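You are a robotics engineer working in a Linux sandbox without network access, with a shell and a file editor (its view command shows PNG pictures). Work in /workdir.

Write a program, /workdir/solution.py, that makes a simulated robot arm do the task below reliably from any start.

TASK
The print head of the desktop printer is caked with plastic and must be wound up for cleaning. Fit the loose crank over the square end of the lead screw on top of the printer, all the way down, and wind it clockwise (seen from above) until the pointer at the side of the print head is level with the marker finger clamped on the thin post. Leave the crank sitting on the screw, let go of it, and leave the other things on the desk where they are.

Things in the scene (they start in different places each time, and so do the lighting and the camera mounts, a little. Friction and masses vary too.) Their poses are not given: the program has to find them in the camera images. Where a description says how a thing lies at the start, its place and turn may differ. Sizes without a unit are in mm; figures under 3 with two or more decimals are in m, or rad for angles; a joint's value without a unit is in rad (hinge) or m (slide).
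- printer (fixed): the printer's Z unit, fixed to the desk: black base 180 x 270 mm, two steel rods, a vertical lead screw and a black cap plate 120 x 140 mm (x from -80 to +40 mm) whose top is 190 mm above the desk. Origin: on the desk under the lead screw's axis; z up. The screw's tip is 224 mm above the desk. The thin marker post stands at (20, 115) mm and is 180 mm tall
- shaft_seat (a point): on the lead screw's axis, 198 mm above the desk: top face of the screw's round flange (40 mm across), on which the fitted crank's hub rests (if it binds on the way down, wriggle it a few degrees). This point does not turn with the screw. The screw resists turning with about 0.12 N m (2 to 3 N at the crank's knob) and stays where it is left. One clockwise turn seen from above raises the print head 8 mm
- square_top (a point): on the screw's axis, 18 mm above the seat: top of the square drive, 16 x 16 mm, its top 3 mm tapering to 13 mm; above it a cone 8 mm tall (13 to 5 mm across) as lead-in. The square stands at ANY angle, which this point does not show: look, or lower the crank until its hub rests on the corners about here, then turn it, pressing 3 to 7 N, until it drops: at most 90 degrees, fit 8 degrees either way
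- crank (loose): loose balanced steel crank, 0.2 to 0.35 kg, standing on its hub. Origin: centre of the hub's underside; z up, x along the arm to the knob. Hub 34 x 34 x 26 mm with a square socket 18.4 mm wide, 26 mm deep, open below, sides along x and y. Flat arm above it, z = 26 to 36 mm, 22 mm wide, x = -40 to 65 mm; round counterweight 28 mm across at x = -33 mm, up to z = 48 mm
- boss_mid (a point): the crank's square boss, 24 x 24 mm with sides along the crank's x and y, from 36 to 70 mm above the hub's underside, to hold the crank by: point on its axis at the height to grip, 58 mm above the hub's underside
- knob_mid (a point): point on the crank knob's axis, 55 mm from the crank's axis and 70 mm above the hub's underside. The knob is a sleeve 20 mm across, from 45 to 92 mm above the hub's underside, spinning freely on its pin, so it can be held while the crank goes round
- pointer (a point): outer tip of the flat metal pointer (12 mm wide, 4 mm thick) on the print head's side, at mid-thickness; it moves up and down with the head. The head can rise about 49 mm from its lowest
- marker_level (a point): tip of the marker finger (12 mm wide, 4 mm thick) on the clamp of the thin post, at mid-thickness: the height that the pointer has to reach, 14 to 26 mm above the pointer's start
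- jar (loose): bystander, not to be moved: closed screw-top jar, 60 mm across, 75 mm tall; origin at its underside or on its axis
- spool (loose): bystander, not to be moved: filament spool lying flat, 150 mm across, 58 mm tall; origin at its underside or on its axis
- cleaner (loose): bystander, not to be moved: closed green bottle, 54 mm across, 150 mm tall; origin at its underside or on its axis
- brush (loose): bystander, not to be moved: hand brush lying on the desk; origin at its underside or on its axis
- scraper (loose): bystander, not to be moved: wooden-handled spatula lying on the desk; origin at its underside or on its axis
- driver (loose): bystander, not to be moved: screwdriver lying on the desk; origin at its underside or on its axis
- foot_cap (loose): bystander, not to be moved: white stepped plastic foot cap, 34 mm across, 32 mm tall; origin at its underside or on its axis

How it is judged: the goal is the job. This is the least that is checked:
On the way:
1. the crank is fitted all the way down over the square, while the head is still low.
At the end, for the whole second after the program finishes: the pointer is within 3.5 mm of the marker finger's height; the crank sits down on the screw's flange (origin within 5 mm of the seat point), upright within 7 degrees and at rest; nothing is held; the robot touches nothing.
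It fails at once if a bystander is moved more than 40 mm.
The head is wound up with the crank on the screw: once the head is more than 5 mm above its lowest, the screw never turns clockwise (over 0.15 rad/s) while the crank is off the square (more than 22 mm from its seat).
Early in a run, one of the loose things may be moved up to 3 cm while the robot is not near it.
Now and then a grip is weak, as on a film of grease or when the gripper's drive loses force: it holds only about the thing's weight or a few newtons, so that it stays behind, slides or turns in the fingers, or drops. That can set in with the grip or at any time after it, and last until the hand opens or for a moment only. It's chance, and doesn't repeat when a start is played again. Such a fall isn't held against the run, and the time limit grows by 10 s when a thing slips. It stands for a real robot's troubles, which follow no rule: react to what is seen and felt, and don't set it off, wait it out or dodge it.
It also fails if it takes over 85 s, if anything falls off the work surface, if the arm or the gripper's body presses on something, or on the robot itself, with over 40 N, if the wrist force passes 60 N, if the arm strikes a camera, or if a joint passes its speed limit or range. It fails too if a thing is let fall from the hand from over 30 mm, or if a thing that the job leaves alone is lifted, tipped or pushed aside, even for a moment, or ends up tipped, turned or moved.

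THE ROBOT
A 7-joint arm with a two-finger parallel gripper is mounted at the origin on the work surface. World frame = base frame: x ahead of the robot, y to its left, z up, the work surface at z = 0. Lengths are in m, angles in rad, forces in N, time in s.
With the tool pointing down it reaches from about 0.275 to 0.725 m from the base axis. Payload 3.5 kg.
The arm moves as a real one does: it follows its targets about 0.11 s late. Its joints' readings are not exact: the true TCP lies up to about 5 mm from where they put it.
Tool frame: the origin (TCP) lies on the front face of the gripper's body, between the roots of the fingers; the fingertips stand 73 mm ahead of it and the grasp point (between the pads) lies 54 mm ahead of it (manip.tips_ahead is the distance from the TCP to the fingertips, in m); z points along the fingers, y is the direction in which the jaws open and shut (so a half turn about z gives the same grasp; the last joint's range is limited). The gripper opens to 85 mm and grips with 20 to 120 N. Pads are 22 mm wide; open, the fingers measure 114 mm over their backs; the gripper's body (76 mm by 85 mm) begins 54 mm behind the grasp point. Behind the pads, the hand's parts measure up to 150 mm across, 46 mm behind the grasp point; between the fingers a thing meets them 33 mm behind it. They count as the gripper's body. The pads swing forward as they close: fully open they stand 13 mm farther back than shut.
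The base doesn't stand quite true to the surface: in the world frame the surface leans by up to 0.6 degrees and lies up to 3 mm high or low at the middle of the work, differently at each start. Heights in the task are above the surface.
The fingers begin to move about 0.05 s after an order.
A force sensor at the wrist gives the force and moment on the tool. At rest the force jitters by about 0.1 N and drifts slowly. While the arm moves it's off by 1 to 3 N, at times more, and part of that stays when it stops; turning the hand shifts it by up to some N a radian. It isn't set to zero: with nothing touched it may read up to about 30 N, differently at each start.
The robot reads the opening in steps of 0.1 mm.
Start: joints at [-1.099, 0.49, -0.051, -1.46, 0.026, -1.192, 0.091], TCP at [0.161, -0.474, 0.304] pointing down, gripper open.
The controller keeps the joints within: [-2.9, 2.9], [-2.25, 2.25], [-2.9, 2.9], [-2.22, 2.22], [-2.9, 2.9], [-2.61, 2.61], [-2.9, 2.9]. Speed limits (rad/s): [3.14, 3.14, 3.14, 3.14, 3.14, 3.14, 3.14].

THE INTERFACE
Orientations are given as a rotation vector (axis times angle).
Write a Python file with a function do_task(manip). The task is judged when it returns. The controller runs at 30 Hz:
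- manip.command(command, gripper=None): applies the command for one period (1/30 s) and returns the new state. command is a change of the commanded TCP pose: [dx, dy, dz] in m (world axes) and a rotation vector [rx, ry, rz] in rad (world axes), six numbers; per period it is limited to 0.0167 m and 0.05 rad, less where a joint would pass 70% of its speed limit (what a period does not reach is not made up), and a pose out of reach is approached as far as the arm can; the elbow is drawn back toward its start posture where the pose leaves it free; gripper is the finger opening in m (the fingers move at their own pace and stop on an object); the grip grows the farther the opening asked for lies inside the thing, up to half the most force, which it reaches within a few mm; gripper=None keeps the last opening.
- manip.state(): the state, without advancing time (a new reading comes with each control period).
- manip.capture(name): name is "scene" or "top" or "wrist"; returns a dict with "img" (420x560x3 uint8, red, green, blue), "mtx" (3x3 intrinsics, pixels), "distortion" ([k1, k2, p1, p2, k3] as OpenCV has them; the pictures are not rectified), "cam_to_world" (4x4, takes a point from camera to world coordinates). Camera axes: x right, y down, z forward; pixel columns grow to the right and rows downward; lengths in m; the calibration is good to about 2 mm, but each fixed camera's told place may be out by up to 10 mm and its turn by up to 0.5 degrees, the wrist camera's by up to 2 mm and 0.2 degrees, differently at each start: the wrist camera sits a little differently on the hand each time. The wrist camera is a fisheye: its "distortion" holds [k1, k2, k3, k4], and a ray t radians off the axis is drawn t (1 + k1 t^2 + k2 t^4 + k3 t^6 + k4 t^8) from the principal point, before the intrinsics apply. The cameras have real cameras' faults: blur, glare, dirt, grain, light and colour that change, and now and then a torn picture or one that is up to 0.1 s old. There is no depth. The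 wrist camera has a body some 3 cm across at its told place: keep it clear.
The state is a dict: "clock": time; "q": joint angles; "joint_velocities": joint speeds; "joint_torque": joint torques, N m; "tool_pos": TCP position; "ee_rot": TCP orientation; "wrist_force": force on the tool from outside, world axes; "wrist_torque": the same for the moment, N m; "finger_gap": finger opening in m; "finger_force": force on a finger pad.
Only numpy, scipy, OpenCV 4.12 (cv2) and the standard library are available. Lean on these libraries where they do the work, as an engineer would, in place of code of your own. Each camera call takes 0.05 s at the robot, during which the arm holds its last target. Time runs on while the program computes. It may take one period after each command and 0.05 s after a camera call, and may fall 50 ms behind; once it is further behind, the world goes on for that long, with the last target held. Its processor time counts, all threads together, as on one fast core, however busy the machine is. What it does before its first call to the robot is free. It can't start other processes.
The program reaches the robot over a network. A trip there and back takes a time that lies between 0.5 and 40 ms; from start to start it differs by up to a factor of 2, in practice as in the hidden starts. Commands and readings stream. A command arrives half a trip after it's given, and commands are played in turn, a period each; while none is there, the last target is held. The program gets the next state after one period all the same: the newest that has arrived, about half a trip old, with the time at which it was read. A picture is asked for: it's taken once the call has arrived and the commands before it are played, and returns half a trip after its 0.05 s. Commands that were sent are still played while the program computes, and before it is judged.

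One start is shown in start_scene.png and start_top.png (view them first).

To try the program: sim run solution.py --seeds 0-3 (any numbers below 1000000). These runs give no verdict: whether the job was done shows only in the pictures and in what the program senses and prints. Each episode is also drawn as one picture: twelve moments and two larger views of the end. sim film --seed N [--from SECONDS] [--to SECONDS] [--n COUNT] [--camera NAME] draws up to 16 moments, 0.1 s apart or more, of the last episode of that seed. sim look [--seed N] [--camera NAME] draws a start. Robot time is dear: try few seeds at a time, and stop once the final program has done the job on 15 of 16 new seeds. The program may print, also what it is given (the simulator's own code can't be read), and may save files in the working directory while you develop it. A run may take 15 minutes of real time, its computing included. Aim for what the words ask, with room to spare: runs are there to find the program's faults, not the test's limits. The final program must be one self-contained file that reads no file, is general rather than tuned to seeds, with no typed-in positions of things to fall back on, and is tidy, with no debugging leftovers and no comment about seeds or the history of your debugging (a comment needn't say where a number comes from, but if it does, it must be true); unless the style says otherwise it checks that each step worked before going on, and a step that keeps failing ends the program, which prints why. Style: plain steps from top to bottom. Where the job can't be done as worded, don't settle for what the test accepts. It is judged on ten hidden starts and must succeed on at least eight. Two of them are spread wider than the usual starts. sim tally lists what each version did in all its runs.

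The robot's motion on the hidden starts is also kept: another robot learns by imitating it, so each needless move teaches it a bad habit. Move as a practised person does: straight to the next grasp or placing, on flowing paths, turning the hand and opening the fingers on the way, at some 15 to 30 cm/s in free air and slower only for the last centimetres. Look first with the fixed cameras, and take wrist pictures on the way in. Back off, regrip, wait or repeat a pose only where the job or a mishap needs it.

View /workdir/start_scene.png

View /workdir/start_top.png

```bash
cd /workdir; ls -la; sim --help; sim run --help; sim look --help; sim film --help; nproc; python3 -V
```

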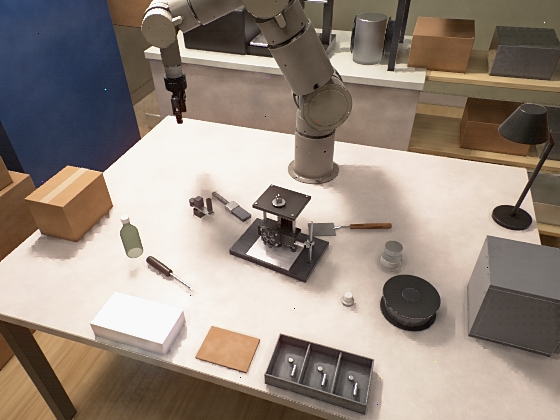

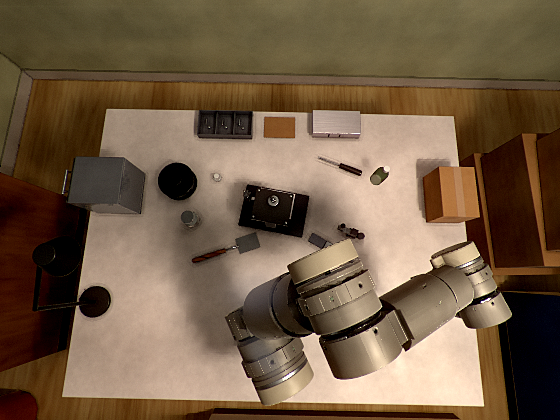

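```text
total 684
drwxr-xr-x  3 agent agent   4096 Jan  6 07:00 .
drwxr-xr-x 23 root  root    4096 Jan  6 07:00 ..
drwxr-xr-x  2 agent agent   4096 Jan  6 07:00 pics
-rw-r--r--  1 agent agent 317955 Jan  1  1970 start_scene.png
-rw-r--r--  1 agent agent 365737 Jan  1  1970 start_top.png
usage: sim [-h] {run,look,film,tally} ...

positional arguments:
  {run,look,film,tally}

options:
  -h, --help            show this help message and exit
usage: sim run [-h] [--seeds SEEDS] [--film] program

positional arguments:
  program

options:
  -h, --help     show this help message and exit
  --seeds SEEDS
  --film
usage: sim look [-h] [--seed SEED] [--camera CAMERA]

options:
  -h, --help       show this help message and exit
  --seed SEED
  --camera CAMERA
usage: sim film [-h] [--seed SEED] [--from START] [--to STOP] [--n N]
                [--camera CAMERA]

options:
  -h, --help       show this help message and exit
  --seed SEED
  --from START
  --to STOP
  --n N
  --camera CAMERA
4
Python 3.13.15
```

```bash
cd /workdir; for s in 0 1 2 3 4 5; do sim look --seed $s; done; sim look --seed 0 --camera wrist; ls pics; sim tally; python3 -c "import cv2,scipy,numpy;print(cv2.__version__,scipy.__version__,numpy.__version__)"; pip list 2>/dev/null
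```

```text
picture: /workdir/pics/look_1.png
picture: /workdir/pics/look_2.png
picture: /workdir/pics/look_3.png
picture: /workdir/pics/look_4.png
picture: /workdir/pics/look_5.png
picture: /workdir/pics/look_6.png
picture: /workdir/pics/look_7.png
look_1.png
look_2.png
look_3.png
look_4.png
look_5.png
look_6.png
look_7.png
no runs yet
4.12.0 1.16.1 2.3.5
```

```bash
cd /workdir; python3 -c "
import cv2,numpy as np
ims=[cv2.imread(f'pics/look_{i}.png') for i in range(1,8)]
print([i.shape for i in ims])
cv2.imwrite('m.png',np.vstack([np.hstack(ims[:3]),np.hstack(ims[3:6])]))
"
```

View /workdir/m.png

View /workdir/pics/look_7.png

```text
[(420, 560, 3), (420, 560, 3), (420, 560, 3), (420, 560, 3), (420, 560, 3), (420, 560, 3), (420, 560, 3)]
```

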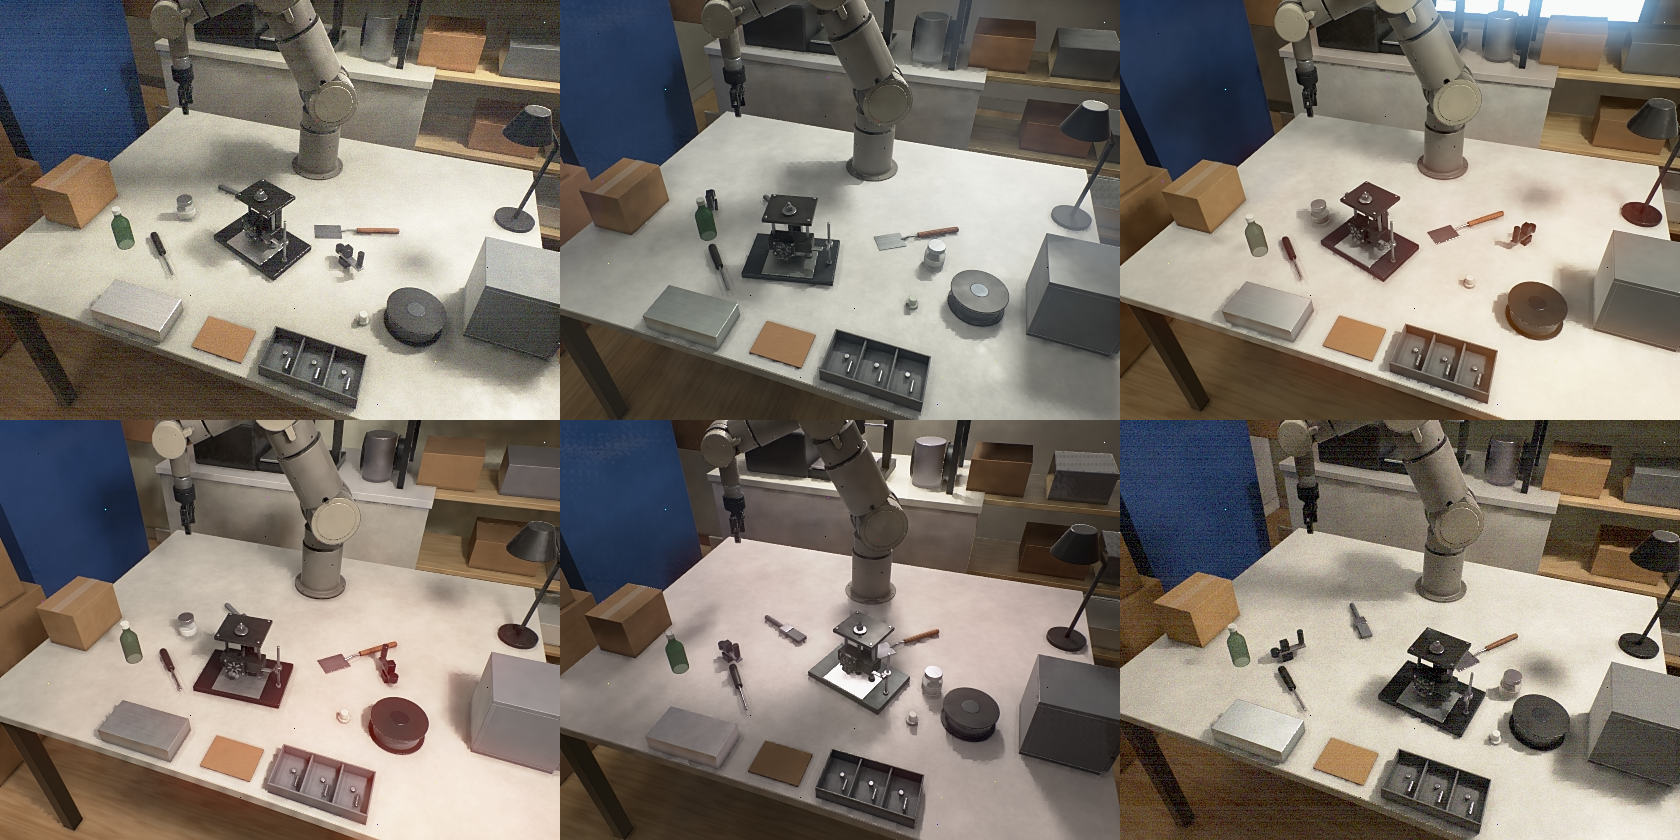

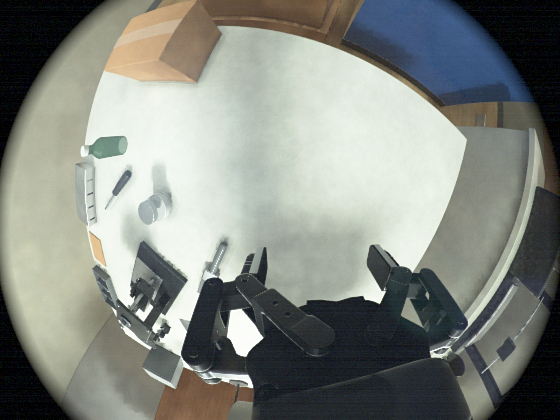

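```bash
cd /workdir; mkdir -p data; cat > grab.py <<'E'
import numpy as np, pickle, os, time
def do_task(manip):
    np.set_printoptions(precision=4,suppress=True)
    s=manip.state()
    d={'state':s,'caps':[]}
    for n in ['scene','top','wrist','scene','top']:
        c=manip.capture(n); c['name']=n; c['state']=manip.state(); d['caps'].append(c)
    k=len([f for f in os.listdir('/workdir/data') if f.startswith('st')])
    pickle.dump(d,open(f'/workdir/data/st_{time.time():.3f}.pkl','wb'))
    print(s, manip.tips_ahead, [a for a in dir(manip) if a[0]!='_'])
    for c in d['caps'][:3]: print({k:v for k,v in c.items() if k not in('img','state')})
E
time sim run grab.py --seeds 0-1; ls data pics
```

```text
seed 0: ran (1.59 s)
  peaks (forces smoothed over 0.04 s; joint_speed as a share of its limit): {'wrist_N': 0.06, 'joint_speed': 0.0}
  printed:
    {'clock': 0.0, 'q': array([-1.0986,  0.4899, -0.0489, -1.4666,  0.0267, -1.1923,  0.0911]), 'joint_velocities': array([-0.0005, -0.0011, -0.0005,  0.0001,  0.001 ,  0.003 ,  0.0007]), 'joint_torque': array([ -0.2803, -75.0458,  -7.5531,  22.9505,  -1.9976,  -0.1011,
             0.0312]), 'tool_pos': array([ 0.1605, -0.4708,  0.3016]), 'ee_rot': array([-2.5503,  1.8262,  0.0076]), 'wrist_force': array([  8.2996,  16.2011, -27.1528]), 'wrist_torque': array([ 0.5254, -0.0308,  0.14  ]), 'finger_force': 0.0, 'finger_gap': 0.085412} 0.0726 ['IKError', 'capture', 'command', 'state', 'tips_ahead']
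    {'mtx': array([[437.675 ,   0.    , 276.9625],
           [  0.    , 437.675 , 208.625 ],
           [  0.    ,   0.    ,   1.    ]]), 'distortion': array([0.069, 0.   , 0.   , 0.   , 0.   ]), 'cam_to_world': array([[-0.3418,  0.5922, -0.7298,  1.4531],
           [ 0.9397,  0.2284, -0.2548,  0.3481],
           [ 0.0158, -0.7728, -0.6345,  1.0062],
           [ 0.    ,  0.    ,  0.    ,  1.    ]]), 'name': 'scene'}
    {'mtx': array([[320.8888,   0.    , 280.62  ],
           [  0.    , 320.9413, 202.71  ],
           [  0.    ,   0.    ,   1.    ]]), 'distortion': array([-0.0328,  0.0366, -0.0002,  0.    , -0.0126]), 'cam_to_world': array([[-0.0277, -0.978 ,  0.2067,  0.2346],
           [-0.9996,  0.0288,  0.0022, -0.0199],
           [-0.0081, -0.2065, -0.9784,  1.3081],
           [ 0.    ,  0.    ,  0.    ,  1.    ]]), 'name': 'top'}
    {'mtx': array([[187.1712,   0.    , 290.3325],
           [  0.    , 187.495 , 210.4712],
           [  0.    ,   0.    ,   1.    ]]), 'distortion': array([-0.0184, -0.0068,  0.0014, -0.0001]), 'cam_to_world': array([[-0.9468, -0.3052, -0.1017,  0.2074],
           [-0.3217,  0.898 ,  0.3003, -0.5396],
           [-0.0003,  0.317 , -0.9484,  0.3704],
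           [ 0.    ,  0.    ,  0.    ,  1.    ]]), 'name': 'wrist'}
seed 1: ran (1.61 s)
  peaks (forces smoothed over 0.04 s; joint_speed as a share of its limit): {'wrist_N': 0.06, 'joint_speed': 0.0}
  printed:
    {'clock': 0.0, 'q': array([-1.0987,  0.49  , -0.049 , -1.4666,  0.0267, -1.1923,  0.0911]), 'joint_velocities': array([-0.0003, -0.0006,  0.0029,  0.0013,  0.0012,  0.0021,  0.0009]), 'joint_torque': array([  0.4051, -75.1287,  -7.2173,  22.9602,  -1.9351,  -0.0203,
             0.0307]), 'tool_pos': array([ 0.1604, -0.4709,  0.3016]), 'ee_rot': array([-2.5502,  1.8264,  0.0076]), 'wrist_force': array([  2.4815, -15.2672,  -6.9969]), 'wrist_torque': array([ 0.0391, -0.0175,  0.0328]), 'finger_force': 0.0, 'finger_gap': 0.085412} 0.0726 ['IKError', 'capture', 'command', 'state', 'tips_ahead']
    {'mtx': array([[437.675 ,   0.    , 276.9625],
           [  0.    , 437.675 , 208.625 ],
           [  0.    ,   0.    ,   1.    ]]), 'distortion': array([0.069, 0.   , 0.   , 0.   , 0.   ]), 'cam_to_world': array([[-0.3186,  0.5834, -0.747 ,  1.4654],
           [ 0.9478,  0.2053, -0.2439,  0.334 ],
           [ 0.011 , -0.7858, -0.6184,  0.951 ],
           [ 0.    ,  0.    ,  0.    ,  1.    ]]), 'name': 'scene'}
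    {'mtx': array([[320.8888,   0.    , 280.62  ],
           [  0.    , 320.9413, 202.71  ],
           [  0.    ,   0.    ,   1.    ]]), 'distortion': array([-0.0328,  0.0366, -0.0002,  0.    , -0.0126]), 'cam_to_world': array([[-0.0393, -0.9776,  0.2066,  0.2229],
           [-0.9992,  0.0408,  0.0029,  0.0002],
           [-0.0113, -0.2063, -0.9784,  1.3253],
           [ 0.    ,  0.    ,  0.    ,  1.    ]]), 'name': 'top'}
    {'mtx': array([[187.1712,   0.    , 290.3325],
           [  0.    , 187.495 , 210.4712],
           [  0.    ,   0.    ,   1.    ]]), 'distortion': array([-0.0184, -0.0068,  0.0014, -0.0001]), 'cam_to_world': array([[-0.9469, -0.305 , -0.1017,  0.2073],
           [-0.3215,  0.898 ,  0.3002, -0.5396],
           [-0.0003,  0.317 , -0.9484,  0.3704],
           [ 0.    ,  0.    ,  0.    ,  1.    ]]), 'name': 'wrist'}
2 run
data:
st_1799218884.296.pkl
st_1799218884.381.pkl

pics:
look_1.png
look_2.png
look_3.png
look_4.png
look_5.png
look_6.png
look_7.png

real	0m3.149s
user	0m0.013s
sys	0m0.013s
```

```bash
cd /workdir; sed -i '/print/d' grab.py; for s in $(seq 2 15); do sim run grab.py --seeds $s >/dev/null; done; i=0; for f in $(ls data/st_*.pkl); do mv $f data/s$i.pkl; i=$((i+1)); done
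cat > t.py <<'E'
import pickle,cv2,numpy as np
from scipy.spatial.transform import Rotation as Ro
np.set_printoptions(precision=4,suppress=True)
tops=[];sc=[]
for i in range(16):
    d=pickle.load(open(f'data/s{i}.pkl','rb'))
    s=d['state'];T=np.eye(4);T[:3,:3]=Ro.from_rotvec(s['ee_rot']).as_matrix();T[:3,3]=s['tool_pos']
    if i<3: print(T,np.linalg.inv(T)@d['caps'][2]['cam_to_world'],[c['state']['clock'] for c in d['caps']])
    tops.append(cv2.resize(d['caps'][1]['img'][120:300,140:420,::-1],None,fx=1.7,fy=1.7,interpolation=cv2.INTER_CUBIC))
    sc.append(cv2.resize(d['caps'][0]['img'][160:340,110:440,::-1],None,fx=1.5,fy=1.5,interpolation=cv2.INTER_CUBIC))
for n,l in(('m',tops),('m2',sc)):
    cv2.imwrite(n+'.png',np.vstack([np.hstack(l[i:i+4]) for i in range(0,16,4)]))
E
python3 t.py
```

View /workdir/m.png

View /workdir/m2.png

```text
[[ 0.3221 -0.9467 -0.0011  0.1605]
 [-0.9467 -0.3221  0.0068 -0.4708]
 [-0.0068 -0.0012 -1.      0.3016]
 [ 0.      0.      0.      1.    ]] [[-0.0004 -0.9506 -0.3105  0.0798]
 [ 1.     -0.0006  0.0007 -0.0224]
 [-0.0008 -0.3105  0.9506 -0.0693]
 [ 0.      0.      0.      1.    ]] [0.0583, 0.1167, 0.175, 0.2333, 0.2917]
[[ 0.322  -0.9468 -0.0011  0.1604]
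 [-0.9467 -0.322   0.0068 -0.4709]
 [-0.0068 -0.0011 -1.      0.3016]
 [ 0.      0.      0.      1.    ]] [[-0.0004 -0.9506 -0.3105  0.0797]
 [ 1.     -0.0007  0.0006 -0.0224]
 [-0.0008 -0.3105  0.9506 -0.0693]
 [ 0.      0.      0.      1.    ]] [0.0583, 0.125, 0.1833, 0.25, 0.3083]
[[ 0.3224 -0.9466  0.0016  0.1617]
 [-0.9466 -0.3223  0.0009 -0.4732]
 [-0.0004 -0.0018 -1.      0.3036]
 [ 0.      0.      0.      1.    ]] [[-0.0005 -0.9506 -0.3106  0.0797]
 [ 1.     -0.0007  0.0006 -0.0223]
 [-0.0008 -0.3105  0.9506 -0.0693]
 [ 0.      0.      0.      1.    ]] [0.0583, 0.1167, 0.1833, 0.2417, 0.3]
```

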